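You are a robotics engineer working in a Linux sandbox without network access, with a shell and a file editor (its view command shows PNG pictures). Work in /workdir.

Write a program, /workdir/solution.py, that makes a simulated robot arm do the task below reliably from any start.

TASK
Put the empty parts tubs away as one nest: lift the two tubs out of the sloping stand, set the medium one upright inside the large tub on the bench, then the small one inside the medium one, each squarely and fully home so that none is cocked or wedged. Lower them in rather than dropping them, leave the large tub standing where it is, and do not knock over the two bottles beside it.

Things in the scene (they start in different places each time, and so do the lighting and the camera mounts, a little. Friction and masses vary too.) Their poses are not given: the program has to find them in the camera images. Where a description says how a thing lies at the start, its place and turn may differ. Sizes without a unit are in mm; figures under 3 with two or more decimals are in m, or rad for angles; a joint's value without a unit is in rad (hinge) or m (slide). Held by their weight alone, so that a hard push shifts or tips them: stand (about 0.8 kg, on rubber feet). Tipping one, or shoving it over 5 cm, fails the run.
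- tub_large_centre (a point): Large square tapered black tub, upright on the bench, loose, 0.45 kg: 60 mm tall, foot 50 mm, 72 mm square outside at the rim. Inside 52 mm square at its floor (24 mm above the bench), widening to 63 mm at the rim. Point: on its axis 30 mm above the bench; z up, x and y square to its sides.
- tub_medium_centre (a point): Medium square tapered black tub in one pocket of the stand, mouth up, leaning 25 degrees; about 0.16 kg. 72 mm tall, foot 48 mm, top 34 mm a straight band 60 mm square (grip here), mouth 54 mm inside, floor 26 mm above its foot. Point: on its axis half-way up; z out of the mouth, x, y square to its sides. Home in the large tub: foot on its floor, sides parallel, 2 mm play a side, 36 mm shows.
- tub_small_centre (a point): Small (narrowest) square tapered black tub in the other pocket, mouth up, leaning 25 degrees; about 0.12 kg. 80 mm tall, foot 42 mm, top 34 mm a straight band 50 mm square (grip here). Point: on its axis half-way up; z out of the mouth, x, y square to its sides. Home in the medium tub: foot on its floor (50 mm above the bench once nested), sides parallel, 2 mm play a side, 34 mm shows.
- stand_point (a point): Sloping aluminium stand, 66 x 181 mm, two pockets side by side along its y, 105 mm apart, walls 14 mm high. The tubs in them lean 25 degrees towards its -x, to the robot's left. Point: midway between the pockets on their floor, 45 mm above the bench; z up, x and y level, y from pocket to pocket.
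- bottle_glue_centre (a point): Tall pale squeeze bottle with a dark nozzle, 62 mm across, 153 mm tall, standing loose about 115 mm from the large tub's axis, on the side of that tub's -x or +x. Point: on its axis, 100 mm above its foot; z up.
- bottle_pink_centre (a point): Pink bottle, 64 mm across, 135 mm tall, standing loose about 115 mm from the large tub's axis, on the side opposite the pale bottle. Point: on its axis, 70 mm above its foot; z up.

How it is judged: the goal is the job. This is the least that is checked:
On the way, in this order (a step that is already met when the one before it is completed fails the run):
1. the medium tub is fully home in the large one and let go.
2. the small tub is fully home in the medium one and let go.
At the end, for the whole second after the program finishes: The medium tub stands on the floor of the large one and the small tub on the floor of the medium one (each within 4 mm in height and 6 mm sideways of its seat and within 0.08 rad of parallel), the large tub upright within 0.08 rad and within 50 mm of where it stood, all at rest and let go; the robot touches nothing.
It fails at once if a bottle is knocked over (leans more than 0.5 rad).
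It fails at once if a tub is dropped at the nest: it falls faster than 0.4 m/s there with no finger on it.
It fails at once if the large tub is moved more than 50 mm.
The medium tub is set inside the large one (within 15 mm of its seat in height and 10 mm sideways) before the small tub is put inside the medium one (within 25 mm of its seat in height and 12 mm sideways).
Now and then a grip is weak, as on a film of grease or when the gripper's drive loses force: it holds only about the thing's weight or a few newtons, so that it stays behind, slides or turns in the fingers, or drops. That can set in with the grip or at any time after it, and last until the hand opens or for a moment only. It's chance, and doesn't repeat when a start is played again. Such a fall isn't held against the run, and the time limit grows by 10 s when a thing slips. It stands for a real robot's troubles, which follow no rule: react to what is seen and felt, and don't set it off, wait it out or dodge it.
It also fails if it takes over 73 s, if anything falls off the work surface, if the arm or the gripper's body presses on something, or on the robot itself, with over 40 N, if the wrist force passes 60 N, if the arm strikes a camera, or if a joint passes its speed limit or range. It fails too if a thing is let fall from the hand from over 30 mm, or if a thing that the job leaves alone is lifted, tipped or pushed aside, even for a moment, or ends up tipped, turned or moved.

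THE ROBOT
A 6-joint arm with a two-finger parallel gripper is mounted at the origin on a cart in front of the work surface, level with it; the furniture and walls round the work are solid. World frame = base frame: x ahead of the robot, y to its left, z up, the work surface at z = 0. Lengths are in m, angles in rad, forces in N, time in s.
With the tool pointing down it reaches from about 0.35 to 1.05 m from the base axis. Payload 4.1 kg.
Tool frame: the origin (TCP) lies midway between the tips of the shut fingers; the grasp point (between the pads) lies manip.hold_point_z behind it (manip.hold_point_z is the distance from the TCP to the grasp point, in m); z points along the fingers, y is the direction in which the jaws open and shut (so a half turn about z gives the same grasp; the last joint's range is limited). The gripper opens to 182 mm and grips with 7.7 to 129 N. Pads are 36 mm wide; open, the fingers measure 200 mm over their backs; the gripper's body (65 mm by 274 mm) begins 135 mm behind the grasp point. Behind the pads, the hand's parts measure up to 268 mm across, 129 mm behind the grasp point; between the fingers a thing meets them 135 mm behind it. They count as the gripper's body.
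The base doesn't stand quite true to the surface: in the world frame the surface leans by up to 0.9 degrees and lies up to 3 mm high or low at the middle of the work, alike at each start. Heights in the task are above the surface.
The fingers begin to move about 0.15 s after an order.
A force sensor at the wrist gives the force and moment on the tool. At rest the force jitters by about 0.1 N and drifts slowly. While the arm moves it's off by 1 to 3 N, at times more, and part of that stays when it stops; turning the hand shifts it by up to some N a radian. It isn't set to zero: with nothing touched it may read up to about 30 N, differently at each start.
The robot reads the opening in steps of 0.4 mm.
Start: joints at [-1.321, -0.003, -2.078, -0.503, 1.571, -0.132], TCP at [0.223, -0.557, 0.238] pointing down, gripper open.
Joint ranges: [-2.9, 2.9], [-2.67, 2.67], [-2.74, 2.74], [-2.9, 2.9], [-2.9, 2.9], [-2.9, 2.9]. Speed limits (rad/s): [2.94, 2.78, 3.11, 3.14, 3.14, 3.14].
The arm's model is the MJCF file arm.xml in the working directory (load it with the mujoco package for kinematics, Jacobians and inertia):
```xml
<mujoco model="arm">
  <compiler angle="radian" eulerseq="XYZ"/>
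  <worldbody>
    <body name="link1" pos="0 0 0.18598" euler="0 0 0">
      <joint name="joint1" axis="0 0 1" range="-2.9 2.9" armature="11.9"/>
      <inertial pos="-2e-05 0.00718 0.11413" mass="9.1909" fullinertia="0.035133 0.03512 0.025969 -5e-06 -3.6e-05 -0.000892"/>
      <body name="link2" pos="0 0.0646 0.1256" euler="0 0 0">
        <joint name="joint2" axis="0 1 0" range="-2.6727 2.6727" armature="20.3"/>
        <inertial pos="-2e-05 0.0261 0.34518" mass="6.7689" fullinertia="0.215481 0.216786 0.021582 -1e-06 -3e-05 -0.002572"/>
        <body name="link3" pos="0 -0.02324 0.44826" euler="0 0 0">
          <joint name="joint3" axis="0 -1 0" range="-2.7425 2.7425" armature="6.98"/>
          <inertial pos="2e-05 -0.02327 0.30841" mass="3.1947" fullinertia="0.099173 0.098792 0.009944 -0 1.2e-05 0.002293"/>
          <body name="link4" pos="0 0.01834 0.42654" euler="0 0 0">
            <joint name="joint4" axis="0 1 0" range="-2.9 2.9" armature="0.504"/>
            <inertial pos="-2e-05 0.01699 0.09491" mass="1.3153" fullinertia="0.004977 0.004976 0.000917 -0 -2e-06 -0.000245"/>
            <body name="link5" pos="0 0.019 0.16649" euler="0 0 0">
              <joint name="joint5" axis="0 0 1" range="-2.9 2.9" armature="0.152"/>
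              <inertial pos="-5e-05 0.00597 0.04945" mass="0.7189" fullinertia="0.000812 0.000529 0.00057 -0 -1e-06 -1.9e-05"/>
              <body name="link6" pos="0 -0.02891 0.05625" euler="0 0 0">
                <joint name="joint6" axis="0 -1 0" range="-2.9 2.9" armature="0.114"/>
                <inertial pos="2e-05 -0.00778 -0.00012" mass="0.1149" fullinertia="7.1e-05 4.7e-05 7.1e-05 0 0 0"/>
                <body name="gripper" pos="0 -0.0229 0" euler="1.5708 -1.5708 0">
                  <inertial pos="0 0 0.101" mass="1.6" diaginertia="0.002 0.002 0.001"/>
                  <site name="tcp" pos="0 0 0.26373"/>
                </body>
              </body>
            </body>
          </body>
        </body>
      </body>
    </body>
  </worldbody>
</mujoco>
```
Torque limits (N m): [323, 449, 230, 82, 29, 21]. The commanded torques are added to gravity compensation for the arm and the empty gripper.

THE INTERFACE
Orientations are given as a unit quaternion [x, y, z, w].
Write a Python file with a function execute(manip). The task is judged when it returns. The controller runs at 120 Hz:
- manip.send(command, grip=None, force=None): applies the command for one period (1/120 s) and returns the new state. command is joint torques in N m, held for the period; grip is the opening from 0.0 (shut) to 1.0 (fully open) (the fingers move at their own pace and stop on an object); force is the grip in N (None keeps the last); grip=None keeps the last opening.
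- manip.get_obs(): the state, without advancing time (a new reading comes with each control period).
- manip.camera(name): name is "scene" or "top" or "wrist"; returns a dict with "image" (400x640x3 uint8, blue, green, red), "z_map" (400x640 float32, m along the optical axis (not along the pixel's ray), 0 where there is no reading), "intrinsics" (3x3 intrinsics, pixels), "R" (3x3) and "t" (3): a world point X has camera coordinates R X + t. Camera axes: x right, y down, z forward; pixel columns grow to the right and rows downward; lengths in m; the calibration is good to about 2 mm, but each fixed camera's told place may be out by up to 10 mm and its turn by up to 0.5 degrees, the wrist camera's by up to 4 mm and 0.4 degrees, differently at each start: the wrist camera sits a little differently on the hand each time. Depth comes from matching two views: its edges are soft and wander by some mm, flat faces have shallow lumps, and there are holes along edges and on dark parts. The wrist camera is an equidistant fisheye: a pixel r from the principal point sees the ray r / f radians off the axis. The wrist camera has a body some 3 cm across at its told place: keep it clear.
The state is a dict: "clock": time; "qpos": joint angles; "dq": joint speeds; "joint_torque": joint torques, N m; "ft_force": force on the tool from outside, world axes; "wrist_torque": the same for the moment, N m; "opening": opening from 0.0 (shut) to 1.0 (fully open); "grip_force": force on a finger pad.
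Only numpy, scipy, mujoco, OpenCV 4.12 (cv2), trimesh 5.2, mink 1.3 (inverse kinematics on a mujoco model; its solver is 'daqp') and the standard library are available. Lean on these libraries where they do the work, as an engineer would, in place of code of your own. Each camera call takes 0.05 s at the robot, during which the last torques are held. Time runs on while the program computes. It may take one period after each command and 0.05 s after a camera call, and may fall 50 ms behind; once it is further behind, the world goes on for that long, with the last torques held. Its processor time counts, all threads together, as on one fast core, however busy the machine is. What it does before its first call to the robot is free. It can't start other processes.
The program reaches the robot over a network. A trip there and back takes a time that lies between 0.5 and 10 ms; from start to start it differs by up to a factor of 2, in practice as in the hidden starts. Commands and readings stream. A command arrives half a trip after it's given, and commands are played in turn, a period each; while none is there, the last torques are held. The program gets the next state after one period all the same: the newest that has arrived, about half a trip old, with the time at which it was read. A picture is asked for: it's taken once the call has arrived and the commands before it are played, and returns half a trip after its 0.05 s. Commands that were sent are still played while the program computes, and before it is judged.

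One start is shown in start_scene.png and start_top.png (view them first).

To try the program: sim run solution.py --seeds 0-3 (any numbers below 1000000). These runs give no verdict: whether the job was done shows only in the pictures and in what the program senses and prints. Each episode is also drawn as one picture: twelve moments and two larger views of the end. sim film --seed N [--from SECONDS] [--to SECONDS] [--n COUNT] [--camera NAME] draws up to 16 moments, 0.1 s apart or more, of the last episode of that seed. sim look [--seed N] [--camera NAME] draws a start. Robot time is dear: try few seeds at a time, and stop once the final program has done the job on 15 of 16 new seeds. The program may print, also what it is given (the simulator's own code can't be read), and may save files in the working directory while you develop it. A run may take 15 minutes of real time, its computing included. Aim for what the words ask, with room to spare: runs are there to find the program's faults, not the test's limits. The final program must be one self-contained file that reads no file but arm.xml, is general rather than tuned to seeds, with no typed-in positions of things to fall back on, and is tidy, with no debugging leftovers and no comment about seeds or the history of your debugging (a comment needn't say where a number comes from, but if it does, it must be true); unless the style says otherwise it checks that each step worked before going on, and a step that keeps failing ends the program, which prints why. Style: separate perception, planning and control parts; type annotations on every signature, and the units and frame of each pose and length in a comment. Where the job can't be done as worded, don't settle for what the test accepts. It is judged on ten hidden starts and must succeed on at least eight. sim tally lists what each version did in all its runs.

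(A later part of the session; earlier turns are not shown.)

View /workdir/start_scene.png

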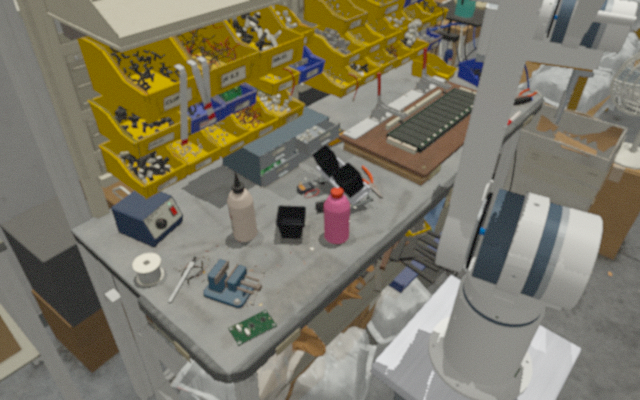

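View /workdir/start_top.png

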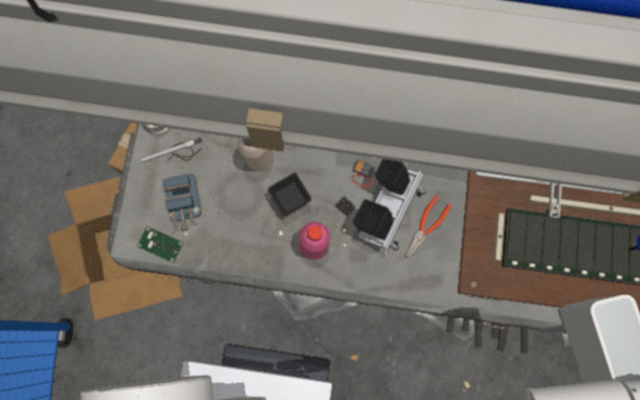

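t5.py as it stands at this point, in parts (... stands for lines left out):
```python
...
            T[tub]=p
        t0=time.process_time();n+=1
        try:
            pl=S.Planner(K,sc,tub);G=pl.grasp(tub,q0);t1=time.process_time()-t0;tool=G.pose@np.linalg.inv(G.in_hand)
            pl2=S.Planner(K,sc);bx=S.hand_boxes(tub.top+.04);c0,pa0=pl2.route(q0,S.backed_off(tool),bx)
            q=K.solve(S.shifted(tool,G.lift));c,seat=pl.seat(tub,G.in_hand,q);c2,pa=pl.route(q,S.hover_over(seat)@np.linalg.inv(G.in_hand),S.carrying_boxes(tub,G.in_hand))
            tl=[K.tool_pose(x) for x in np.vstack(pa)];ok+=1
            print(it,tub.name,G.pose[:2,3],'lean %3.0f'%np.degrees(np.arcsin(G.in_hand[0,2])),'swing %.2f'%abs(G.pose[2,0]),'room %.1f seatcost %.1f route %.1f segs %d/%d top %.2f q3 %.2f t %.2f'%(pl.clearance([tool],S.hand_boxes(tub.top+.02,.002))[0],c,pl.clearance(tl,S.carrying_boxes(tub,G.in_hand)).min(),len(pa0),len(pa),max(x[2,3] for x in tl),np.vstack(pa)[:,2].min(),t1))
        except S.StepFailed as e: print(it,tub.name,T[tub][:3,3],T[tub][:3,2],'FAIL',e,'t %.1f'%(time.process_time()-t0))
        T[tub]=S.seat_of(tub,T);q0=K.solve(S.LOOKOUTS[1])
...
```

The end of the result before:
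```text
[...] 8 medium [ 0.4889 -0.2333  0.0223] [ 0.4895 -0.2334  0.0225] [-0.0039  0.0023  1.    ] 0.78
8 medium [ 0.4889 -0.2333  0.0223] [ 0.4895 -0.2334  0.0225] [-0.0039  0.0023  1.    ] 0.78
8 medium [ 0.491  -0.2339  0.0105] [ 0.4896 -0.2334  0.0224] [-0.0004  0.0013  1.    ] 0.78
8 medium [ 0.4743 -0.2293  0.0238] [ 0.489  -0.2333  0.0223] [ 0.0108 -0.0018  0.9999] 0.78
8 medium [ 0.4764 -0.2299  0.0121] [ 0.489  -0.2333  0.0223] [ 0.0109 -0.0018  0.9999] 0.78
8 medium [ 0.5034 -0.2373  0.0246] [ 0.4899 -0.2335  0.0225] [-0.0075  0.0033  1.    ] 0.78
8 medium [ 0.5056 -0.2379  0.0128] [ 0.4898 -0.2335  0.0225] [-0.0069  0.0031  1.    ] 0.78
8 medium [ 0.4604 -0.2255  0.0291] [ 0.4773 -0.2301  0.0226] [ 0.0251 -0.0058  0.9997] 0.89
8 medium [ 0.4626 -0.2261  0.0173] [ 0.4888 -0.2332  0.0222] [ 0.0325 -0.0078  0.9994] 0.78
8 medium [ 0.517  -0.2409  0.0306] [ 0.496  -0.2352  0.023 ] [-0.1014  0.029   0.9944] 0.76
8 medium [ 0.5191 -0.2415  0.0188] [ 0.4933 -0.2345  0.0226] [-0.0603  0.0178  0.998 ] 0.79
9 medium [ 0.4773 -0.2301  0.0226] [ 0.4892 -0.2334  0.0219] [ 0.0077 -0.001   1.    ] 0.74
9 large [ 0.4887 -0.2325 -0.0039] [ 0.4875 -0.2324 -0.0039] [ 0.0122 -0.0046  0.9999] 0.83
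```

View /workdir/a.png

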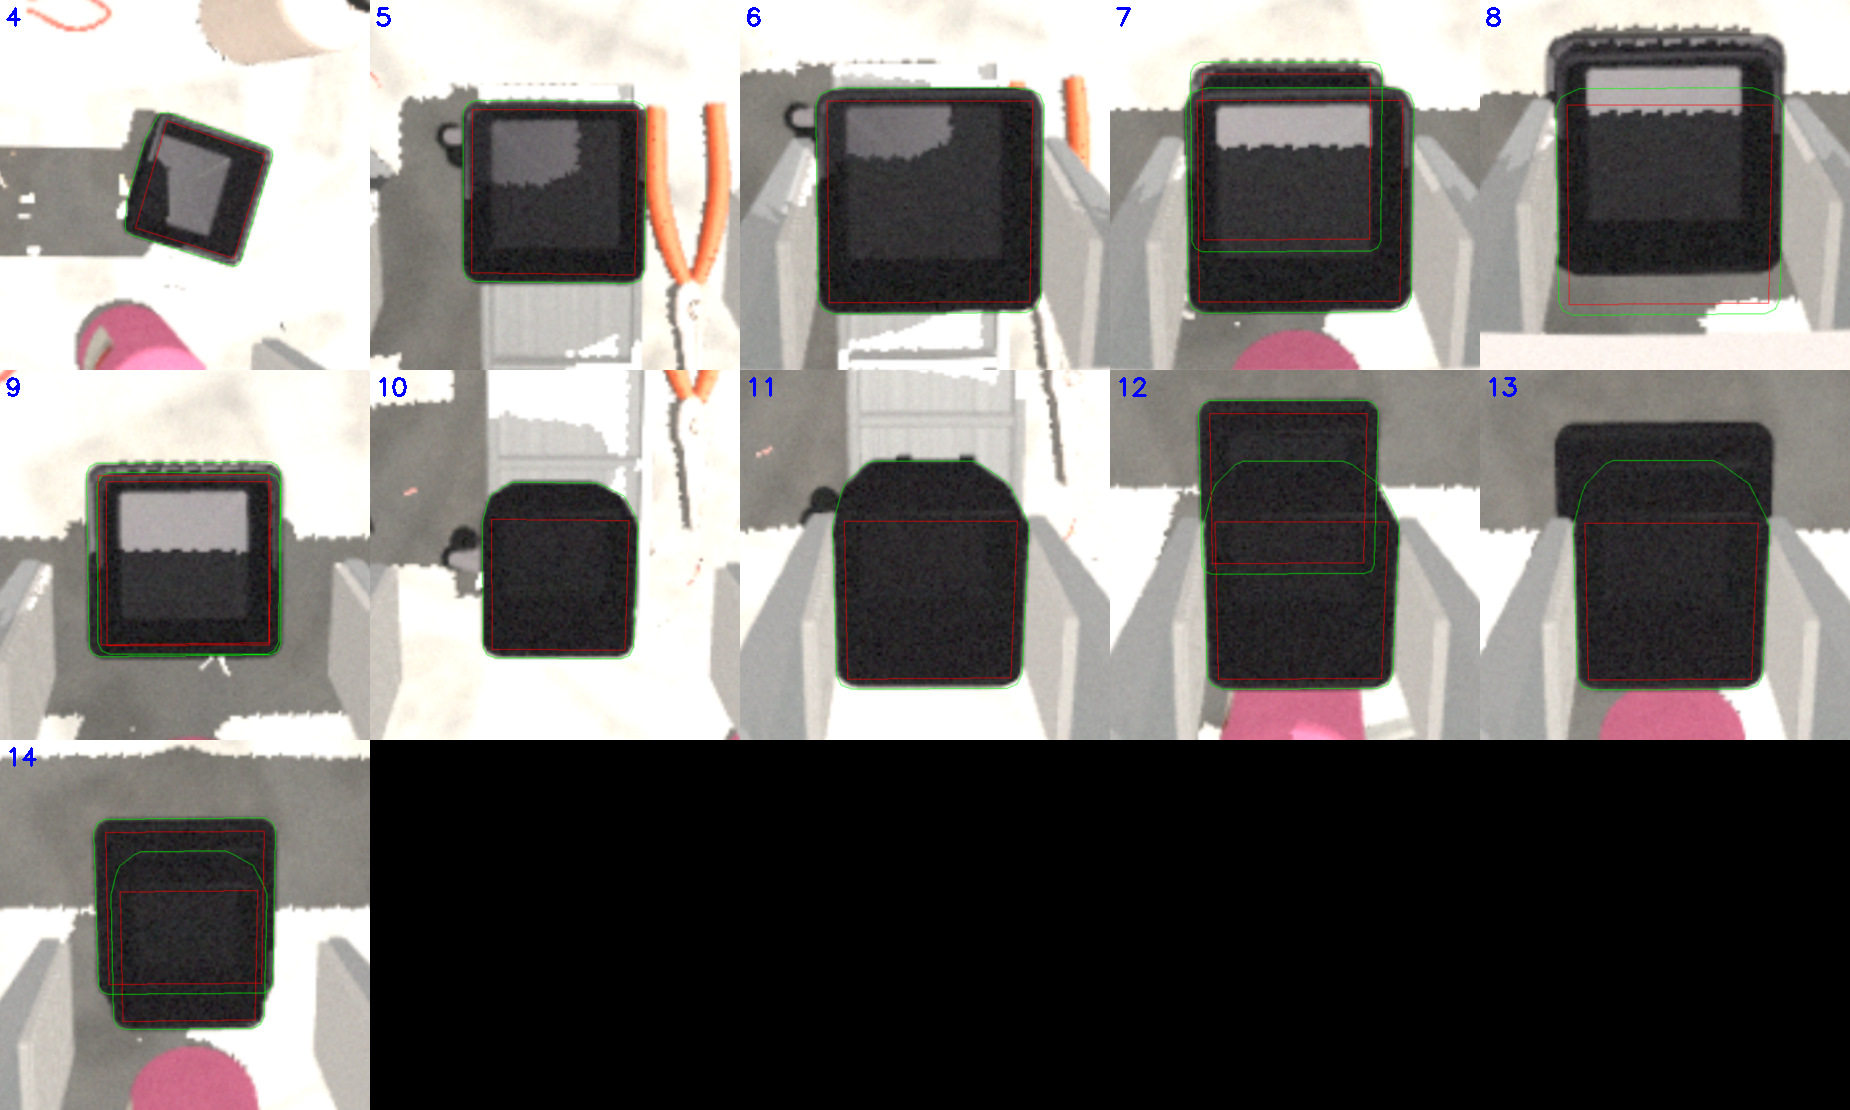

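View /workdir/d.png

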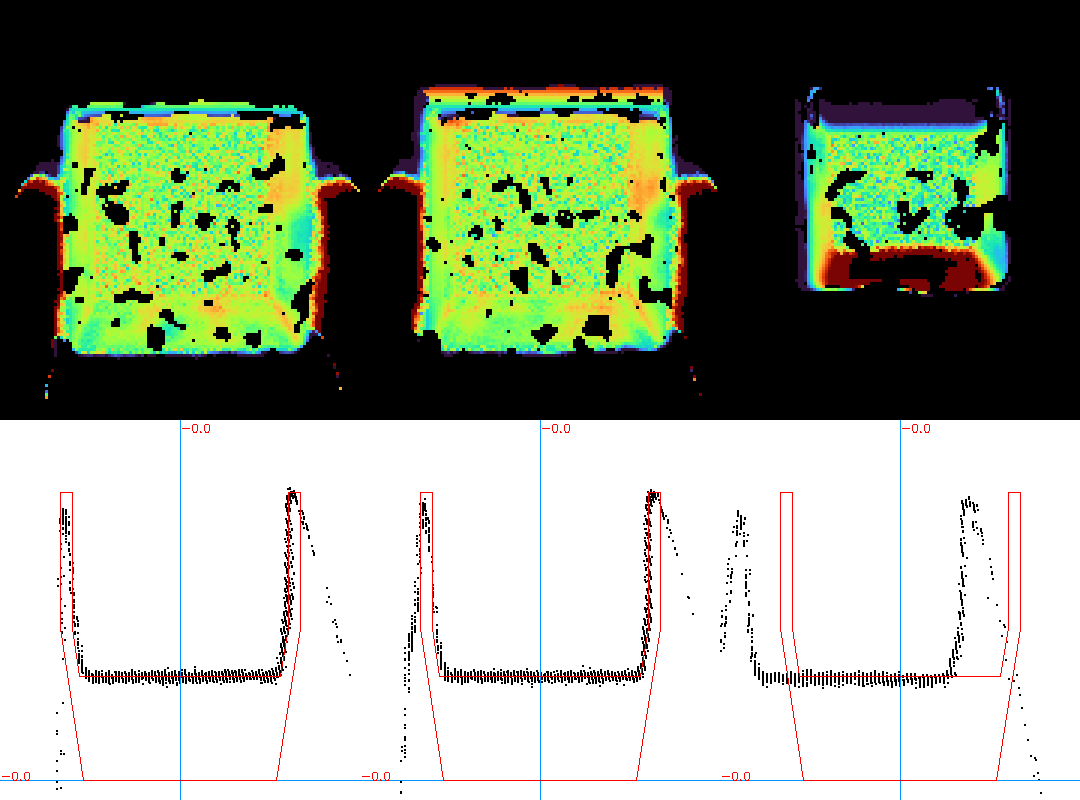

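```bash
cd /workdir; cat > ed.py <<'E'
s=open('solution.py').read()
def R(a,b):
    global s
    assert s.count(a)==1,(s.count(a),a); s=s.replace(a,b)
def B(a,b,new):
    global s
    i=s.index(a);j=s.index(b,i);s=s[:i]+new+s[j:]
def W(): open('solution.py','w').write(s)
E
python - <<'E'
from ed import *
B('        hit = np.zeros(len(points), bool)','        return hit','''        inner = self.gap / 2
        parts = [((0, 0, -0.205), (0.031, 0.137, 0.046))]            # centre, half sizes; tool frame
        for side in (-1, 1):
            parts += [((0, side * (inner + 0.0045), -0.070), (PAD_HALF_WIDTH, 0.0045, 0.070)),
                      ((0, side * (inner + 0.022), -0.145), (0.028, 0.022, 0.016))]
        hit = np.zeros(len(points), bool)
        for centre, half in np.array(parts):
            low, high = (centre - half - margin - eye) / rays, (centre + half + margin - eye) / rays
            hit |= np.minimum(low, high).max(1) < np.maximum(low, high).min(1)
''')
B('        dark = view.points[view.valid & (view.value','        own = self._gap','''        height = bench.height(view.points)
        self.raised = view.valid & (height > 0.010) & (height < 0.35)
        dark = ((view.value < 0.52 * bench.brightness) & (self.raised | ~view.valid)).astype(np.uint8)
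        borders = cv2.findContours(dark, cv2.RETR_EXTERNAL, cv2.CHAIN_APPROX_SIMPLE)[0]
        self.dark = cv2.drawContours(dark, borders, -1, 1, cv2.FILLED) > 0   # filled: floors can glare

    def refine(self, tub: Tub, guess: Pose, others: dict[Tub, Pose], freedom: Array = FREE) -> Fit:
        """Best pose near guess, given where the other tubs are (all poses world)."""
        window = self._window(tub, guess, 16)
        raised = self.raised[window]
        points = self.view.points[window][raised]
        points = points[(self.dark[window][raised] | (self.view.beyond_outline(tub, guess, points) < -0.003))
                        & (np.linalg.norm(points - to_parent(guess, tub.centre), axis=1) < 0.08)
                        & ~self.view.behind_hand(points, 0.003)]
        points = points[::1 + len(points) // 1000]
''')
R('''    def search(self''','''    def refine_large(self, guess: Pose, others: dict[Tub, Pose]) -> Fit:
        """As refine, for the large tub: it stands on the bench, at the height this picture shows."""
        points = self.view.points[self.view.valid][::11]
        height = self.bench.height(points)
        around = (np.abs(height) < 0.007) & (np.linalg.norm(points - guess[:3, 3], axis=1) < 0.12)
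        level = np.median(height[around]) if around.sum() > 50 else 0.0
        normal = self.bench.pose[:3, 2]
        foot = guess[:3, 3] + (level - self.bench.height(guess[:3, 3])) * normal
        return self.refine(LARGE, shifted(frame_along(normal, guess[:3, 0]), foot), others, UPRIGHT)

    def search(self''')
R("if misfit < 0.0035:","if misfit < 0.004:")
B('''        pixels = view.project(to_parent(pose, tub.hull))
        (left''','        judged = ','''        window = self._window(tub, pose, 0)
        points = view.points[window][view.valid[window]]
''')
R("agrees = (self._gap(tub, pose, points) < 0.003) & (values < 0.55 * self.bench.brightness)","agrees = self._gap(tub, pose, points) < 0.003")
R('''    def _gap(self''','''    def _window(self, tub: Tub, pose: Pose, border: int) -> tuple[slice, slice]:
        """Every other row and column of the picture round a tub at pose (world); border in pixels."""
        pixels = self.view.project(to_parent(pose, tub.hull))
        (left, top), (right, bottom) = np.maximum([pixels.min(0) - border, pixels.max(0) + border], 0).astype(int)
        return np.s_[top:bottom:2, left:right:2]

    def _gap(self''')
B('        points = self.dark[(self.bench.height','        for other, pose','''        points = self.view.points[self.dark & self.raised & self.view.solid()]
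        points = points[(self.bench.height(points) < 0.19) & ~self.view.behind_hand(points, 0.003)
                        & (np.linalg.norm(points[:, :2] - self.view.eye[:2], axis=1) < 0.40)]
''')
B('        labels = ndimage.label','    def _guesses','''        labels = ndimage.label(ndimage.binary_dilation(grid >= 2), np.ones((3, 3)))[0]
        areas = np.bincount(labels.ravel()) * cell ** 2
        blobs = []
        for label in np.flatnonzero((areas > 0.0018) & (areas < 0.02)):
            blob = points[labels[cells] == label]
            blob = blob[np.linalg.norm(blob - np.median(blob, axis=0), axis=1) < 0.06]   # sheds dark clutter
            if label and len(blob) > 100:
                blobs.append(blob[::1 + len(blob) // 300])
        return blobs

''')
B('def stood_on','def locate_in_hand','''def locate_tubs(finder: TubFinder, wanted: Sequence[Tub], last_seen: dict[Tub, Pose]) -> dict[Tub, Pose]:
    """Poses (world) of the wanted tubs in view: where they were last seen, or wherever they lie."""
    known = {tub: pose for tub, pose in last_seen.items() if tub not in wanted}
    for tub in wanted:
        if tub in last_seen:
            others = without(last_seen, tub)
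            fit = (finder.refine_large(last_seen[tub], others) if tub is LARGE
                   else finder.refine(tub, last_seen[tub], others))
            if fit.score > (GOOD_FIT if tub is LARGE else SURE_FIT):
                known[tub] = fit.pose
    while missing := [tub for tub in wanted if tub not in known]:
        fits = {tub: finder.search(tub, known) for tub in missing}
        if LARGE in missing and LARGE in last_seen:      # it may have been hidden by a tub found since
            fits[LARGE] = max(fits[LARGE], finder.refine_large(last_seen[LARGE], known), key=lambda fit: fit.score)
        accepted = []
        for tub in sorted(missing, key=lambda tub: -fits[tub].score):
            middle = to_parent(fits[tub].pose, tub.centre)
            if fits[tub].score > FIRST_SIGHT_FIT and all(np.linalg.norm(middle - other) > 0.05 for other in accepted):
                accepted.append(middle)
                known[tub] = finder.refine_large(fits[tub].pose, known).pose if tub is LARGE else fits[tub].pose
        if not accepted:
            break
    return {tub: known[tub] for tub in wanted if tub in known}


''')
R("GOOD_FIT, SURE_FIT = 0.6, 0.8","GOOD_FIT, FIRST_SIGHT_FIT, SURE_FIT = 0.6, 0.7, 0.8")
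R('''            best = max(best, finder.refine(tub, tool @ moved, others, BETWEEN_PADS), key=lambda fit: fit.score)
''','''            fit = finder.refine(tub, tool @ moved, others, BETWEEN_PADS)
            if fit.score > best.score + 0.03:
                best = fit
''')
R("abs(height) < 0.003 and sideways < 0.004 and turn < 0.055","abs(height) < 0.003 and sideways < 0.005 and turn < 0.06")

# planning
B('GRIP_DEPTHS = ','JAW_PLAY','''# Grips as (lean of the fingers from the tub's axis in rad, depth below its rim in m).
NESTING_GRIPS = [(np.radians(sign * lean), depth) for depth in (0.026, 0.018)
                 for sign, lean in [(1, 0), *itertools.product((1, -1), (12, 25, 40))]]
RIGHTING_GRIPS = [(np.radians(sign * lean), 0.032) for sign in (1, -1) for lean in (25, 40, 52)]
TURNING_GRIPS = [(np.radians(sign * lean), 0.034) for sign in (1, -1) for lean in (70, 85, 100, 115, 130)]
''')
B('def hover_over','def carrying_boxes','''def hover_over(target: Pose) -> Pose:
    """The pose (world) in which a tub waits above the pose (world) it is to be set down in."""
    return shifted(target, (0, 0, HOVER))


def peek_pose(tool: Pose, seat: Pose, held_rim: Array, camera: Array) -> Pose:
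    """The tool pose moved level just so far that the held tub does not hide the seat's tub.

    tool and seat are world poses; the held tub's rim centre and the camera are in the tool frame (m).
    """
    eye, rim = to_parent(tool, np.array([camera, held_rim]))
    hidden = eye + (rim - eye) * (seat[2, 3] + 0.02 - eye[2]) / (rim[2] - eye[2])
    across = unit(np.cross(tool[:3, 1], (0, 0, 1)))
    offset = (hidden - seat[:3, 3]) @ across
    return shifted(tool, across * np.copysign(max(0.028 - abs(offset), 0), offset))


''')
R('''    lift: Array          # m, world: the move that frees the tub
''','''    lift: Array          # m, world: the move that frees the tub
    targets: list[Pose]  # world: poses, any of which the tub may then be set down in
''')
B('    def grasp(self','    def route','''    def grasp(self, tub: Tub, joints: Array) -> tuple[Grasp, bool]:
        """The next grasp on the tub, and whether it takes the tub all the way to the nest.

        A fallen tub is first stood up on the bench; if it lies the wrong way for that, it is
        first laid down again the right way.
        """
        pose = self.scene.tubs[tub]
        grasp = self._best_grasp(tub, pose, NESTING_GRIPS, quarter_turns(seat_of(tub, self.scene.tubs)), joints)
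        if grasp is not None:
            return grasp, True
        spots = self._free_spots()
        headings = np.radians([90, -90, 135, -135, 45, -45, 180, 0])
        upright = [spot @ make_pose(turn=(0, 0, heading)) for spot in spots for heading in headings]
        grasp = self._best_grasp(tub, pose, RIGHTING_GRIPS + NESTING_GRIPS[:1], upright, joints)
        if grasp is None:
            lying = (spot @ make_pose(turn=(0, 0, heading)) @ tub.lying for heading in headings for spot in spots)
            handy = (option for option in lying if self._best_grasp(tub, option, RIGHTING_GRIPS, upright, None))
            targets = [turned for option in itertools.islice(handy, 5) for turned in quarter_turns(option)]
            grasp = self._best_grasp(tub, pose, TURNING_GRIPS, targets, joints)
        if grasp is None:
            raise StepFailed(f"there is no room to grasp the {tub.name} tub where it lies")
        return grasp, False

    def placement(self, tub: Tub, in_hand: Pose, targets: Sequence[Pose], joints: Array,
                  least_room: float = 1.0) -> tuple[float, Pose]:
        """Cost and pose of the best of the targets (world) for a tub held at in_hand (tool frame)."""
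        boxes = hand_boxes(tub.top + 2 * JAW_PLAY, 0.001)
        here, options = self.kinematics.tool_pose(joints), []
        pairs = [(target @ np.linalg.inv(in_hand), target) for target in targets]
        for tool, target in sorted(pairs, key=lambda pair: np.linalg.norm(pair[0] - here)):
            if tool[2, 2] > -0.5 or len(options) > 3:
                continue
            tools = [hover_over(tool), tool, backed_off(tool)]
            room = self.clearance(tools, boxes).min()
            reached = self._reach(tools) if room >= least_room else None
            if reached is not None:
                options.append((2 * (AMPLE_ROOM - room) + 0.3 * np.abs(reached - joints).max(), target))
        if not options:
            raise StepFailed(f"there is no room for the hand to set the {tub.name} tub down")
        return min(options, key=lambda option: option[0])

''')
B('    def _lift(self','    def _reach','''    def _best_grasp(self, tub: Tub, lies: Pose, grips: Sequence[tuple[float, float]], targets: list[Pose],
                    joints: Array | None) -> Grasp | None:
        """The best grasp that takes the tub from lies to one of the targets (all world poses).

        Without the arm's present joints, it settles for the first grasp that will do.
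        """
        lift = self._lift(tub, lies)
        options = []
        for pose, (lean, depth) in itertools.product(quarter_turns(lies), grips):
            in_hand = grip_pose(tub, lean, depth)
            tool = pose @ np.linalg.inv(in_hand)
            if tool[2, 2] < -0.5:
                swing = abs(pose[2, 0])                  # gravity's lever about the jaws' axis
                cost = 3 * min(abs(lean), 1) + swing + 2 * (1 + tool[2, 2]) + 300 * (grips[0][1] - depth)
                options.append((cost, tool, Grasp(pose, in_hand, lift, targets)))
        boxes = hand_boxes(tub.top + 2 * JAW_PLAY, 0.002)
        best_cost, best = np.inf, None
        for cost, tool, grasp in sorted(options, key=lambda option: option[0]):
            if cost + 0.6 >= best_cost:
                break
            tools = [shifted(tool, lift), tool, backed_off(tool)]
            room = self.clearance(tools, boxes).min()
            cost += 2 * (AMPLE_ROOM - room)
            lifted = self._reach(tools) if room >= 1 and cost < best_cost else None
            if lifted is None:
                continue
            try:
                price, target = self.placement(tub, grasp.in_hand, targets, lifted)
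                if joints is None:
                    if room > 2:
                        return grasp
                    continue
                cost += price + 0.2 * np.abs(lifted - joints).max()
                if cost < best_cost:
                    hover = hover_over(target) @ np.linalg.inv(grasp.in_hand)
                    cost += self.route(lifted, hover, carrying_boxes(tub, grasp.in_hand))[0]
            except StepFailed:
                continue
            if cost < best_cost:
                best_cost, best = cost, grasp
        return best

    def _lift(self, tub: Tub, pose: Pose) -> Array:
        """The move (m, world) that frees a tub at pose (world): along its axis from a pocket, else up."""
        seat = seat_of(tub, self.scene.tubs)
        if np.linalg.norm(pose[:2, 3] - seat[:2, 3]) < 0.05:
            return np.array([0, 0, np.clip(seat[2, 3] + HOVER - pose[2, 3], 0.02, HOVER)])
        return LIFT * (pose[:3, 2] if pose[2, 2] > 0.8 else np.array([0, 0, 1.0]))

    def _free_spots(self) -> list[Pose]:
        """Poses (world) on the bench, within easy reach, that have the most bare bench round them."""
        bench = self.scene.bench
        low = to_local(bench.pose, self.points[bench.height(self.points) < 0.2])[:, :2]
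        grid = np.mgrid[0.40:0.61:0.01, -0.32:0.17:0.01].reshape(2, -1).T
        room = KDTree(low).query(grid)[0]
        spots = []
        while len(spots) < 6 and room.max() > 0.052:
            best = grid[room.argmax()]
            spots.append(bench.pose @ make_pose((*best, 0)))
            room[np.linalg.norm(grid - best, axis=1) < 0.06] = 0
        return spots

''')
R('''    def surface_gap''','''    @property
    def lying(self) -> Pose:
        """Its pose when it lies on a tapered side, mouth towards +x, over the origin of a level frame."""
        taper = np.arctan2((self.top - self.foot) / 2, self.height - self.band)
        return make_pose((-self.height / 2, 0, self.foot / 2 * np.cos(taper)), (0, np.pi / 2 - taper, 0))

    def surface_gap''')
R("FINGER_THICKNESS = 0.009  # m\n","FINGER_THICKNESS = 0.009  # m\nWRIST_CAMERA = np.array([0.083, -0.007, -0.244])   # m, tool frame\n")

# task
R('''            if len(views) > 1:
                found |= locate_tubs(finder, [tub for tub in wanted if tub not in found], self.scene.tubs | found)
''','''            if len(views) > 1:
                found |= locate_tubs(finder, [tub for tub in wanted if tub not in found], self.scene.tubs | found)
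''')
R('''                in_hand = self.pick(tub)
                self.carry(tub, in_hand)
                self.set_in(tub, in_hand)
                self.inspect(tub)
''','''                grasp, direct = Planner(self.kinematics, self.scene, tub).grasp(tub, self.robot.joints)
                in_hand = self.pick(tub, grasp)
                if direct:
                    self.carry(tub, in_hand, grasp.targets, peek=True)
                    self.set_in(tub, in_hand)
                    self.inspect(tub)
                else:
                    self.report(f"setting the {tub.name} tub down on the bench for a better grasp")
                    self.park(tub, in_hand, self.carry(tub, in_hand, grasp.targets, peek=False))
''')
R("ATTEMPTS = 5","ATTEMPTS = 7")
B('    def pick(self','    def inspect','''    def pick(self, tub: Tub, grasp: Grasp) -> Pose:
        """Grasp the tub and lift it free, gripping anew if the grip is weak; returns its pose (tool frame)."""
        robot, others = self.robot, without(self.scene.tubs, tub)
        gap = tub.top + 2 * JAW_PLAY
        robot.set_gap(gap + 2 * JAW_PLAY)
        self.go_to(backed_off(grasp.pose @ np.linalg.inv(grasp.in_hand)))
        for regrips_left in (2, 1, 0):
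            fit = self.look().refine(tub, grasp.pose, others)
            if fit.score < GOOD_FIT:
                raise StepFailed(f"the {tub.name} tub is not where it was")
            self.scene.tubs[tub] = fit.pose
            self.way_down = tool = fit.pose @ np.linalg.inv(grasp.in_hand)
            robot.set_gap(gap)
            robot.move_straight(backed_off(tool), CLOSE_IN)
            robot.move_straight(tool, CLOSE_IN)
            robot.grip(tub)
            robot.move_straight(shifted(tool, grasp.lift), CLOSE_IN)
            in_hand = locate_in_hand(self.look(), tub, grasp.in_hand, others)
            slid = np.linalg.norm(in_hand[:3, 3] - grasp.in_hand[:3, 3]) > 0.005
            swung = np.linalg.norm(turn_between(in_hand, grasp.in_hand)) > 0.08   # too much to go back
            if swung or not regrips_left or (robot.grip_is_firm and not slid):
                break
            self.report(f"the grip on the {tub.name} tub is weak; putting it back to grip it anew")
            robot.feel_towards(tool, OVERTRAVEL, SEATING_FORCE)
            self.let_go(tub)
        return in_hand

    def carry(self, tub: Tub, in_hand: Pose, targets: Sequence[Pose], peek: bool) -> Pose:
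        """Bring the tub, held at in_hand (tool frame), above one of the targets (world); returns which.

        With peek, it stops where the camera sees past the tub to the nest.
        """
        planner, joints = Planner(self.kinematics, self.scene, tub), self.robot.joints
        target = planner.placement(tub, in_hand, targets, joints, least_room=0.4)[1]
        goal = self.peek_at(tub, in_hand, target) if peek else hover_over(target) @ np.linalg.inv(in_hand)
        paths = planner.route(joints, goal, carrying_boxes(tub, in_hand), least_room=0.4)[1]
        self.way_down = None
        self.robot.follow(paths, CARRY)
        return target

    def peek_at(self, tub: Tub, in_hand: Pose, seat: Pose) -> Pose:
        """Tool pose (world) over the seat (world) with the nest in view past the tub at in_hand (tool)."""
        hover = hover_over(seat) @ np.linalg.inv(in_hand)
        nest_rim = self.scene.tubs[LARGE] @ make_pose((0, 0, LARGE.height))
        peek = peek_pose(hover, nest_rim[:3, 3], to_parent(in_hand, np.array([0, 0, tub.height])))
        room = Planner(self.kinematics, self.scene, tub).clearance([peek], carrying_boxes(tub, in_hand))
        return peek if room[0] >= 1 else hover

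    def line_up(self, tub: Tub, in_hand: Pose) -> tuple[Pose, Pose]:
        """Centre the held tub over the nest, seeing both in one picture so that camera errors cancel.

        Takes the tub's last pose in the tool frame; returns its new one, and its seat (world).
        """
        robot, tubs = self.robot, self.scene.tubs
        nest_seen = False
        for _ in range(5):
            finder = self.look()
            in_hand = locate_in_hand(finder, tub, in_hand, without(tubs, tub))
            tubs[tub] = held = finder.view.tool @ in_hand
            nest_seen = nest_seen or self.measure_nest(finder)
            seat = nearest_turn(seat_of(tub, tubs), held)
            hover = hover_over(seat)
            if not nest_seen:
                robot.move_straight(self.peek_at(tub, in_hand, seat), CLOSE_IN)
            elif (np.linalg.norm(to_local(hover, held[:3, 3])[:2]) < 0.0012
                  and np.linalg.norm(turn_between(hover, held)) < 0.025):
                return in_hand, seat
            else:
                robot.move_straight(hover @ np.linalg.inv(in_hand), CLOSE_IN)
        raise StepFailed(f"the {tub.name} tub cannot be lined up with the nest")

    def measure_nest(self, finder: TubFinder) -> bool:
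        """Update the nest's pose if the picture shows it well enough; returns whether it did."""
        fit = finder.refine_large(self.scene.tubs[LARGE], without(self.scene.tubs, LARGE))
        if fit.score > GOOD_FIT:
            self.move_nest(fit.pose)
        return fit.score > GOOD_FIT

    def set_in(self, tub: Tub, in_hand: Pose) -> None:
        """Lower the tub held at in_hand (tool frame) until it stands on the floor, and let go."""
        robot, tubs = self.robot, self.scene.tubs
        for _ in range(3):
            in_hand, seat = self.line_up(tub, in_hand)
            hover = robot.tool
            self.lower_to(seat, in_hand)
            in_hand = locate_in_hand(self.look(), tub, in_hand, without(tubs, tub))
            tubs[tub] = robot.tool @ in_hand
            height = seat_error(tub, tubs)[0]
            if height < 0.004:
                self.let_go(tub)
                return
            self.report(f"the {tub.name} tub stopped {height * 1e3:.0f} mm short of home; lifting it again")
            robot.move_straight(hover, CLOSE_IN)
        raise StepFailed(f"the {tub.name} tub does not go in")

    def park(self, tub: Tub, in_hand: Pose, target: Pose) -> None:
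        """Set the tub, held at in_hand (tool frame), down on the bench at target (world)."""
        in_hand = locate_in_hand(self.look(), tub, in_hand, without(self.scene.tubs, tub))
        self.robot.move_straight(hover_over(target) @ np.linalg.inv(in_hand), CLOSE_IN)
        self.lower_to(target, in_hand)
        self.scene.tubs[tub] = self.robot.tool @ in_hand
        self.let_go(tub)
        fit = self.look().refine(tub, self.scene.tubs[tub], without(self.scene.tubs, tub))
        if fit.score < GOOD_FIT:
            raise StepFailed(f"the {tub.name} tub is not where it was set down")
        self.scene.tubs[tub] = fit.pose

    def lower_to(self, target: Pose, in_hand: Pose) -> None:
        """Lower the tub held at in_hand (tool frame) until it touches down at target (world)."""
        goal = shifted(target, (0, 0, -OVERTRAVEL)) @ np.linalg.inv(in_hand)
        self.robot.feel_towards(goal, OVERTRAVEL + 0.003, SEATING_FORCE)

    def let_go(self, tub: Tub) -> None:
        self.robot.release(tub.top + 2 * JAW_PLAY)
        self.robot.move_straight(backed_off(self.robot.tool), CARRY)

''')
B('def peek_pose','def carrying_boxes','''def peek_pose(tool: Pose, nest_rim: Array, held_rim: Array) -> Pose:
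    """The tool pose (world) moved level just so far that the held tub does not hide the nest.

    nest_rim (m, world) and held_rim (m, tool frame) are the middles of the two mouths.
    """
    eye, rim = to_parent(tool, np.array([WRIST_CAMERA, held_rim]))
    hidden = eye + (rim - eye) * (nest_rim[2] - eye[2]) / (rim[2] - eye[2])
    across = unit(np.cross(tool[:3, 1], (0, 0, 1)))
    offset = (hidden - nest_rim) @ across
    return shifted(tool, across * np.copysign(max(0.028 - abs(offset), 0), offset))


''')
R("0.05, 0.010 + 5 * max","0.04, 0.010 + 5 * max")
W()
E
cat > t8.py <<'E'
# replay recorded fits + cold searches
from an import *
for n in sys.argv[1:]:
    d=load(n);sh=d['shots'];out=[]
    for i in range(2,len(sh)):
        T=K.tool_pose(sh[i][1]['qpos']);f=d['F'](i)
        if T[2,3]>.29 and i>2:
            t0=time.process_time();r=S.locate_tubs(f,S.TUBS,{})
            out.append('\n  %d cold y%.2f %.1fs '%(i,T[1,3],time.process_time()-t0)+' '.join('%s %.2f'%(t.name[0],f.score(t,p,S.without(r,t))) for t,p in r.items())+'\n')
        else:
            seen=set()
            for s,nm,g,o,fr,p,sc in d['fits']:
                if s==i and nm not in seen:
                    seen.add(nm);o={TB[k]:v for k,v in o.items()};ft=f.refine_large(g,o) if nm=='large' else f.refine(TB[nm],g,o,fr)
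                    out.append('%d%s %.2f>%.2f %s'%(i,nm[0],sc,ft.score,np.round((ft.pose-p)[:3,3]*1e3,1)))
    print(n,' '.join(out))
E
export OMP_NUM_THREADS=1 OPENBLAS_NUM_THREADS=1
python - <<'E'
s=open('t5.py').read()
s=s.replace("G=pl.grasp(tub,q0);t1","G,direct=pl.grasp(tub,q0)\n            t1")
s=s.replace("G,direct=pl.grasp(tub,q0)\n","""G,direct=pl.grasp(tub,q0);stages=0
            while not direct and stages<4:
                tool=G.pose@np.linalg.inv(G.in_hand);S.Planner(K,sc).route(q0,S.backed_off(tool),S.hand_boxes(tub.top+.04))
                T[tub]=pl.placement(tub,G.in_hand,G.targets,K.solve(S.shifted(tool,G.lift)))[1];stages+=1;q0=K.solve(S.backed_off(T[tub]@np.linalg.inv(G.in_hand)))
                G,direct=pl.grasp(tub,q0)
""").replace("pl.seat(tub,G.in_hand,q)","pl.placement(tub,G.in_hand,G.targets,q)").replace("print(it,tub.name,G.pose","print(it,tub.name,stages,G.pose").replace("range(40)","range(25)")
open('t5.py','w').write(s)
E
python t8.py r0 r1 r2 r3 > o3 & python t8.py r4 r5 r6 r7 > o4 & python t5.py norm 0 > o1 & python t5.py fall 1 > o2; wait; cat o3 o4; tail -1 o1; cat o2
```

```text
r0 
  3 cold y-0.08 1.0s l 0.97 m 0.92 s 0.96
 4m 0.97>0.97 [ 0.  -0.1  0.3] 5m 0.98>0.98 [-0.2 -0.2 -0.2] 6m 0.96>0.98 [ 0.9 -2.2 -0.1] 6l 0.87>0.87 [-0.1 -0.  -0.2] 7m 0.94>0.97 [ 0.7 -1.8  0.1] 8m 0.97>0.97 [ 1.7 -1.8  0.3] 8l 0.96>0.99 [ 0.1 -0.   0.4] 9s 0.98>0.99 [0.1 0.  0.3] 10s 0.97>0.99 [-0.3 -0.2 -0.5] 
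  11 cold y-0.08 1.1s s 0.97
 
  12 cold y0.10 0.9s s 0.95
 
  13 cold y-0.08 1.4s s 0.98
 
  14 cold y-0.08 1.1s s 0.97
 
  15 cold y-0.08 1.1s s 0.97

r1 
  3 cold y-0.08 0.7s l 0.91 m 0.95 s 0.95
 4m 0.98>0.98 [0.4 0.2 0.3] 5m 0.98>0.99 [-0.1  0.  -0. ] 6m 0.97>0.98 [ 1.5  0.6 -0.2] 6l 0.86>0.85 [ 0.1 -0.1 -0.1] 7m 0.96>0.98 [ 2.1  0.7 -0. ] 8m 0.95>0.97 [2.9 0.9 0.3] 8l 0.94>0.92 [ 0.1 -0.1  0.6] 9s 0.98>0.98 [-0.   0.2  0.2] 10s 0.98>0.99 [-0.1 -0.6 -0.3] 11s 0.96>0.97 [ 0.7  0.3 -0.3] 11l 0.92>0.99 [0.1 0.  0.6] 12s 0.98>0.98 [ 1.1  0.4 -0.3] 13s 0.96>0.96 [1.7 1.5 0.3] 13l 0.00>0.92 [0.1 0.  0.8] 
  14 cold y-0.08 0.4s 
 
  15 cold y0.10 0.2s 
 
  16 cold y-0.26 0.3s 
 17s 0.96>0.96 [2.  1.1 0.2] 18s 0.94>0.96 [ 0.4  0.2 -0.4] 19s 0.94>0.94 [ 0.5  0.2 -0.2] 19l 0.92>0.98 [0.3 0.2 1.8] 20s 0.95>0.95 [ 1.6  0.5 -0.2] 21s 0.98>0.96 [2.1 1.9 0.2] 21l 0.98>0.98 [0.2 0.1 1.1]
r2 
  3 cold y-0.10 1.2s l 0.89 m 0.93 s 0.90
 
  4 cold y-0.08 1.3s l 0.97 m 0.94 s 0.92
 5m 0.95>0.94 [-0.1  0.3 -0.1] 6m 0.99>0.99 [ 0.  -0.  -0.1] 7m 0.82>0.98 [ 0.3 -0.1 -0.1] 7l 0.76>0.79 [-0.  -0.   1.3] 8m 0.78>0.99 [-0.3  0.1 -0.2] 9m 0.74>1.00 [-0.4  0.9 -0.1] 9l 0.83>0.83 [-0.1 -0.1  1.4] 10s 0.98>0.98 [ 0.  -0.  -0.1] 11s 0.95>0.95 [-0.2 -0.2 -0.3] 12s 0.96>0.98 [ 0.1 -0.   0. ] 12l 1.00>0.99 [ 0.2 -0.1  1.2] 13s 0.94>0.97 [-0.1  0.  -0.1] 14s 0.97>0.96 [-0.  -0.2  0.1] 14l 0.99>0.99 [ 0.1 -0.1  1.2]
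r3 
  3 cold y-0.10 1.2s l 0.97 m 0.96 s 0.97
 
  4 cold y-0.08 1.0s l 0.95 m 0.96 s 0.97
 5m 0.96>0.96 [-0.1 -0.1 -0.1] 6m 0.96>0.96 [-0.3 -0.3 -0.5] 7m 0.97>0.97 [ 0.   0.1 -0.8] 7l 0.86>0.85 [-0. -0.  0.] 8m 0.91>0.94 [ 0.1  0.3 -0.5] 9m 0.95>0.95 [ 0.4 -0.  -0.1] 9l 0.87>0.88 [-0.   0.   0.1] 10s 0.97>0.97 [ 0.  -0.1  0.1] 11s 0.98>0.97 [-0.2 -0.2 -0.5] 12s 0.96>0.97 [-0.6  0.2 -0.4] 12l 0.95>0.97 [0.  0.  0.3] 13s 0.95>0.97 [-0.8  0.2 -0.5] 14s 0.98>0.98 [-0.1 -0.2  0.1] 14l 0.99>0.96 [ 0.  -0.1  0.4]
r4 
  3 cold y-0.10 1.0s l 0.95 m 0.86 s 0.94
 
  4 cold y-0.08 1.3s l 0.98 m 0.85 s 0.94
 5m 0.92>0.93 [-0.2 -0.1 -0.4] 6m 0.94>0.93 [-0.9 -0.5 -1.2] 7m 0.95>0.97 [ 0.2 -0.3 -1.1] 7l 0.87>0.87 [-0. -0.  0.] 8m 0.96>0.96 [ 0.1 -0.1 -1. ] 8l 0.93>0.93 [-0.  0.  0.] 9m 0.89>0.94 [-0.3  0.3 -0.8] 10m 0.94>0.95 [-0.2  0.8 -0. ] 10l 0.77>0.78 [-0.   0.   0.1] 11s 0.78>0.98 [0.6 0.1 0.2] 12s 0.79>0.99 [-2.8 -0.3 -0.8] 13s 0.96>0.99 [-0.7 -0.6 -0.1] 13l 0.97>0.99 [ 0.1 -0.   0.4] 14s 0.98>0.96 [-0.8 -0.7 -0.1] 15s 0.99>0.99 [-0.  -0.4 -0. ] 15l 0.99>0.99 [-0.   0.   0.2]
r5 
  3 cold y-0.10 1.2s l 0.97 m 0.90 s 0.97
 
  4 cold y-0.08 1.0s l 0.97 m 0.92 s 0.97
 
  5 cold y0.12 0.8s l 0.84 m 0.96 s 0.96
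 6m 0.98>0.98 [ 0.3  0.1 -0. ] 7m 0.98>0.94 [-0.1  0.2 -0.5] 8m 0.96>0.97 [ 0.1  0.  -0.2] 8l 0.84>0.84 [-0.  -0.   0.2] 9m 0.97>0.97 [ 0.   0.  -0.3] 10m 0.97>0.97 [0.3 0.5 0. ] 10l 0.97>0.97 [-0.  -0.   0.3] 11s 0.97>0.98 [-0.1 -0.1  0. ] 12s 0.98>0.98 [ 0.1 -0.4  0.2] 13s 1.00>0.98 [ 0.1 -0.3 -0.1] 13l 0.00>0.76 [-6.9  1.  -0.3] 
  14 cold y-0.10 0.7s 
 
  15 cold y-0.08 0.6s 

r6 
  3 cold y-0.10 1.2s l 0.92 m 0.94 s 0.88
 
  4 cold y-0.08 1.3s l 0.97 m 0.95 s 0.92
 5m 0.87>0.88 [ 0.4 -0.7  0.2] 6m 0.98>0.96 [ 0.9 -2.4 -1.3] 7m 0.96>0.91 [-0.  -0.  -2.4] 7l 0.83>0.84 [ 0.  -0.  -0.1] 8m 0.83>0.87 [ 0.1 -0.1 -2.5] 9m 0.90>0.90 [0.  0.2 0. ] 9l 0.85>0.86 [ 0.1 -0.1 -0.2] 10s 0.98>0.98 [0. 0. 0.] 11s 0.98>0.94 [ 0.2 -0.5 -0.3] 12s 0.95>0.96 [-0.2 -0.1 -0.3] 12l 0.99>0.99 [0.  0.1 0.3] 13s 0.96>0.98 [-0.1 -0.1 -0.1] 14s 0.94>0.97 [-0.2 -0.3 -0.1] 14l 1.00>1.00 [0.1 0.  0.2]
r7 
  3 cold y-0.10 1.3s l 0.93 m 0.96 s 0.98
 
  4 cold y-0.08 1.0s l 0.95 m 0.95 s 0.96
 5m 0.96>0.95 [-0.  -0.1 -0.1] 6m 0.97>0.94 [-0.   0.  -0.5] 7m 0.96>0.96 [-0.3 -0.2 -0.5] 7l 0.90>0.90 [-0.   0.   0.1] 8m 0.93>0.92 [-0.6 -0.3 -0.4] 9m 0.95>0.95 [-0.3  0.6 -0.1] 9l 0.85>0.85 [ 0.   0.1 -0.1] 10s 0.96>0.95 [-0.  -0.   0.1] 11s 0.98>0.94 [-0.   0.  -0.3] 
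  12 cold y-0.10 1.6s s 0.98
 
  13 cold y-0.08 1.0s l 0.97 m 0.93 s 0.95
 14s 0.96>0.97 [0.  0.  0.1] 15s 0.97>0.93 [-0.   0.  -0.3] 16s 0.95>0.96 [-0.1 -0.1 -0.1] 16l 0.98>0.96 [-0.1  0.  -0.4] 17s 0.96>0.97 [-0.1 -0.  -0.2] 18s 0.97>0.97 [0.6 0.1 0. ] 18l 1.00>1.00 [-0.   0.1 -0.2]
50 50
0 medium 1 [ 0.4257 -0.1446] lean -25 swing 0.99 room 2.5 seatcost 0.4 route 1.7 segs 3/3 top 0.29 q3 -2.64 t 0.69
0 small [ 0.5037 -0.0849  0.018 ] [-0.9723 -0.2112  0.0998] FAIL there is no room to grasp the small tub where it lies t 0.2
1 medium [ 0.5891 -0.0296  0.021 ] [-0.9758 -0.1945  0.0998] FAIL there is no room to grasp the medium tub where it lies t 0.5
1 small [ 0.5248 -0.098   0.018 ] [-0.4359  0.8945  0.0998] FAIL there is no room to grasp the small tub where it lies t 0.5
2 medium 1 [ 0.4257 -0.2746] lean -40 swing 0.99 room 2.5 seatcost 1.0 route 2.3 segs 3/2 top 0.15 q3 -2.40 t 0.43
2 small 1 [ 0.4 -0.3] lean   0 swing 0.01 room 2.5 seatcost 0.1 route 2.5 segs 3/2 top 0.17 q3 -2.46 t 0.41
3 medium 4 [ 0.5203 -0.126 ] lean  85 swing 0.99 room 2.5 seatcost 0.0 route 2.5 segs 1/1 top 0.10 q3 -2.41 t 3.67
3 small 1 [ 0.6185 -0.1783] lean -40 swing 1.00 room 2.0 seatcost 0.7 route 2.4 segs 3/3 top 0.31 q3 -2.67 t 0.54
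4 medium 2 [ 0.47 -0.12] lean   0 swing 0.01 room 2.5 seatcost 0.2 route 2.5 segs 3/2 top 0.14 q3 -2.50 t 0.88
4 small 1 [ 0.5002 -0.08  ] lean  40 swing 1.00 room 2.3 seatcost 0.4 route 2.5 segs 3/3 top 0.28 q3 -2.35 t 0.47
5 medium 1 [0.6157 0.1245] lean -40 swing 0.99 room 2.5 seatcost 0.4 route 2.5 segs 1/3 top 0.30 q3 -2.48 t 1.19
5 small 1 [ 0.4102 -0.26  ] lean  40 swing 1.00 room 2.3 seatcost 0.7 route 2.5 segs 1/3 top 0.21 q3 -2.18 t 0.50
6 medium 1 [ 0.4003 -0.024 ] lean -40 swing 0.99 room 1.7 seatcost 0.6 route 2.5 segs 1/3 top 0.25 q3 -2.64 t 0.61
6 small 2 [ 0.4  -0.06] lean  12 swing 0.00 room 2.5 seatcost 0.2 route 2.5 segs 3/2 top 0.18 q3 -2.62 t 0.35
7 medium 1 [ 0.4003 -0.264 ] lean -40 swing 0.99 room 2.5 seatcost 3.3 route 2.5 segs 2/3 top 0.25 q3 -2.64 t 0.76
7 small 4 [ 0.4002 -0.34  ] lean -85 swing 1.00 room 2.5 seatcost 0.0 route 2.5 segs 1/1 top 0.09 q3 -2.52 t 1.73
8 medium [ 0.4958 -0.0584  0.021 ] [ 0.8188 -0.5653  0.0998] FAIL there is no room to grasp the medium tub where it lies t 0.3
8 small [0.4954 0.0982 0.018 ] [ 0.9396 -0.3275  0.0998] FAIL there is no room to grasp the small tub where it lies t 0.3
9 medium [0.4648 0.0722 0.021 ] [-0.6668  0.7385  0.0998] FAIL there is no room to grasp the medium tub where it lies t 0.6
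9 small [ 0.4918 -0.0675  0.018 ] [-0.7623  0.6395  0.0998] FAIL there is no room to grasp the small tub where it lies t 0.3
10 medium [ 0.4795 -0.0622  0.021 ] [ 0.981  -0.1661  0.0998] FAIL there is no room to grasp the medium tub where it lies t 0.8
10 small [ 0.4579 -0.0315  0.018 ] [ 0.9949 -0.0123  0.0998] FAIL there is no room to grasp the small tub where it lies t 0.4
11 medium [ 0.4225 -0.0814  0.021 ] [ 0.8805 -0.4635  0.0998] FAIL there is no room to grasp the medium tub where it lies t 0.1
11 small 1 [0.4002 0.05  ] lean  40 swing 1.00 room 2.5 seatcost 0.5 route 2.5 segs 1/3 top 0.21 q3 -2.54 t 0.29
12 medium 0 [ 0.5018 -0.008 ] lean  40 swing 1.00 room 2.1 seatcost 0.4 route 2.5 segs 1/3 top 0.27 q3 -2.64 t 0.12
12 small 1 [ 0.5999 -0.03  ] lean  25 swing 0.01 room 2.5 seatcost 0.2 route 2.5 segs 2/3 top 0.20 q3 -2.61 t 0.34
13 medium 1 [0.4003 0.146 ] lean -40 swing 0.99 room 2.5 seatcost 1.0 route 2.5 segs 3/3 top 0.21 q3 -2.63 t 0.77
13 small [ 0.4761 -0.0508  0.018 ] [-0.8482  0.5201  0.0998] FAIL there is no room to grasp the small tub where it lies t 0.2
14 medium 1 [ 0.4703 -0.146 ] lean  40 swing 0.99 room 2.0 seatcost 0.7 route 2.5 segs 3/3 top 0.17 q3 -2.54 t 0.63
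14 small [ 0.5685 -0.1183  0.019 ] [-0.7033  0.7042  0.0976] FAIL there is no clear route t 0.4
15 medium [0.6035 0.0731 0.021 ] [-0.6112 -0.7852  0.0998] FAIL there is no clear route t 0.8
15 small [0.5396 0.0518 0.018 ] [-0.6627  0.7422  0.0998] FAIL there is no room to grasp the small tub where it lies t 0.1
16 medium [ 0.5492 -0.1804  0.021 ] [0.5263 0.8444 0.0998] FAIL there is no room to grasp the medium tub where it lies t 0.4
16 small 1 [ 0.46 -0.12] lean   0 swing 0.01 room 2.5 seatcost 0.2 route 2.5 segs 3/2 top 0.17 q3 -2.52 t 0.17
17 medium [ 0.4492 -0.0163  0.021 ] [0.948  0.3024 0.0998] FAIL there is no room to grasp the medium tub where it lies t 0.5
17 small 1 [ 0.4602 -0.02  ] lean -40 swing 1.00 room 2.4 seatcost 0.4 route 2.5 segs 3/3 top 0.26 q3 -2.66 t 0.33
18 medium [0.6198 0.0826 0.021 ] [-0.8644  0.4928  0.0998] FAIL there is no room to grasp the medium tub where it lies t 0.6
18 small 2 [ 0.42 -0.32] lean   0 swing 0.00 room 2.5 seatcost 0.1 route 2.5 segs 1/2 top 0.17 q3 -2.40 t 0.64
19 medium [ 0.5705 -0.1029  0.021 ] [-0.6622  0.7427  0.0998] FAIL there is no room to grasp the medium tub where it lies t 0.5
19 small 0 [ 0.47   -0.0342] lean  40 swing 1.00 room 2.5 seatcost 0.7 route 2.5 segs 3/3 top 0.26 q3 -2.47 t 0.10
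20 medium 2 [0.4 0.1] lean -12 swing 0.00 room 2.5 seatcost 0.3 route 2.5 segs 2/2 top 0.14 q3 -2.62 t 0.60
20 small 1 [ 0.4002 -0.26  ] lean  40 swing 1.00 room 2.3 seatcost 0.5 route 2.4 segs 3/3 top 0.28 q3 -2.63 t 0.30
21 medium [ 0.5789 -0.1745  0.021 ] [-0.736  -0.6696  0.0998] FAIL there is no room to grasp the medium tub where it lies t 1.1
21 small [ 0.4304 -0.0473  0.018 ] [0.9666 0.2361 0.0998] FAIL there is no room to grasp the small tub where it lies t 0.4
22 medium [ 0.6014 -0.0537  0.021 ] [-0.0561 -0.9934  0.0998] FAIL there is no room to grasp the medium tub where it lies t 0.6
22 small 1 [ 0.4202 -0.19  ] lean -40 swing 1.00 room 2.5 seatcost 0.5 route 2.3 segs 3/3 top 0.23 q3 -2.67 t 0.45
24 medium [ 0.5958 -0.0936  0.021 ] [-0.1165 -0.9882  0.0998] FAIL there is no room to grasp the medium tub where it lies t 0.5
24 small 1 [ 0.4602 -0.18  ] lean -40 swing 1.00 room 2.4 seatcost 0.4 route 2.2 segs 3/3 top 0.23 q3 -2.63 t 0.31
26 48
```

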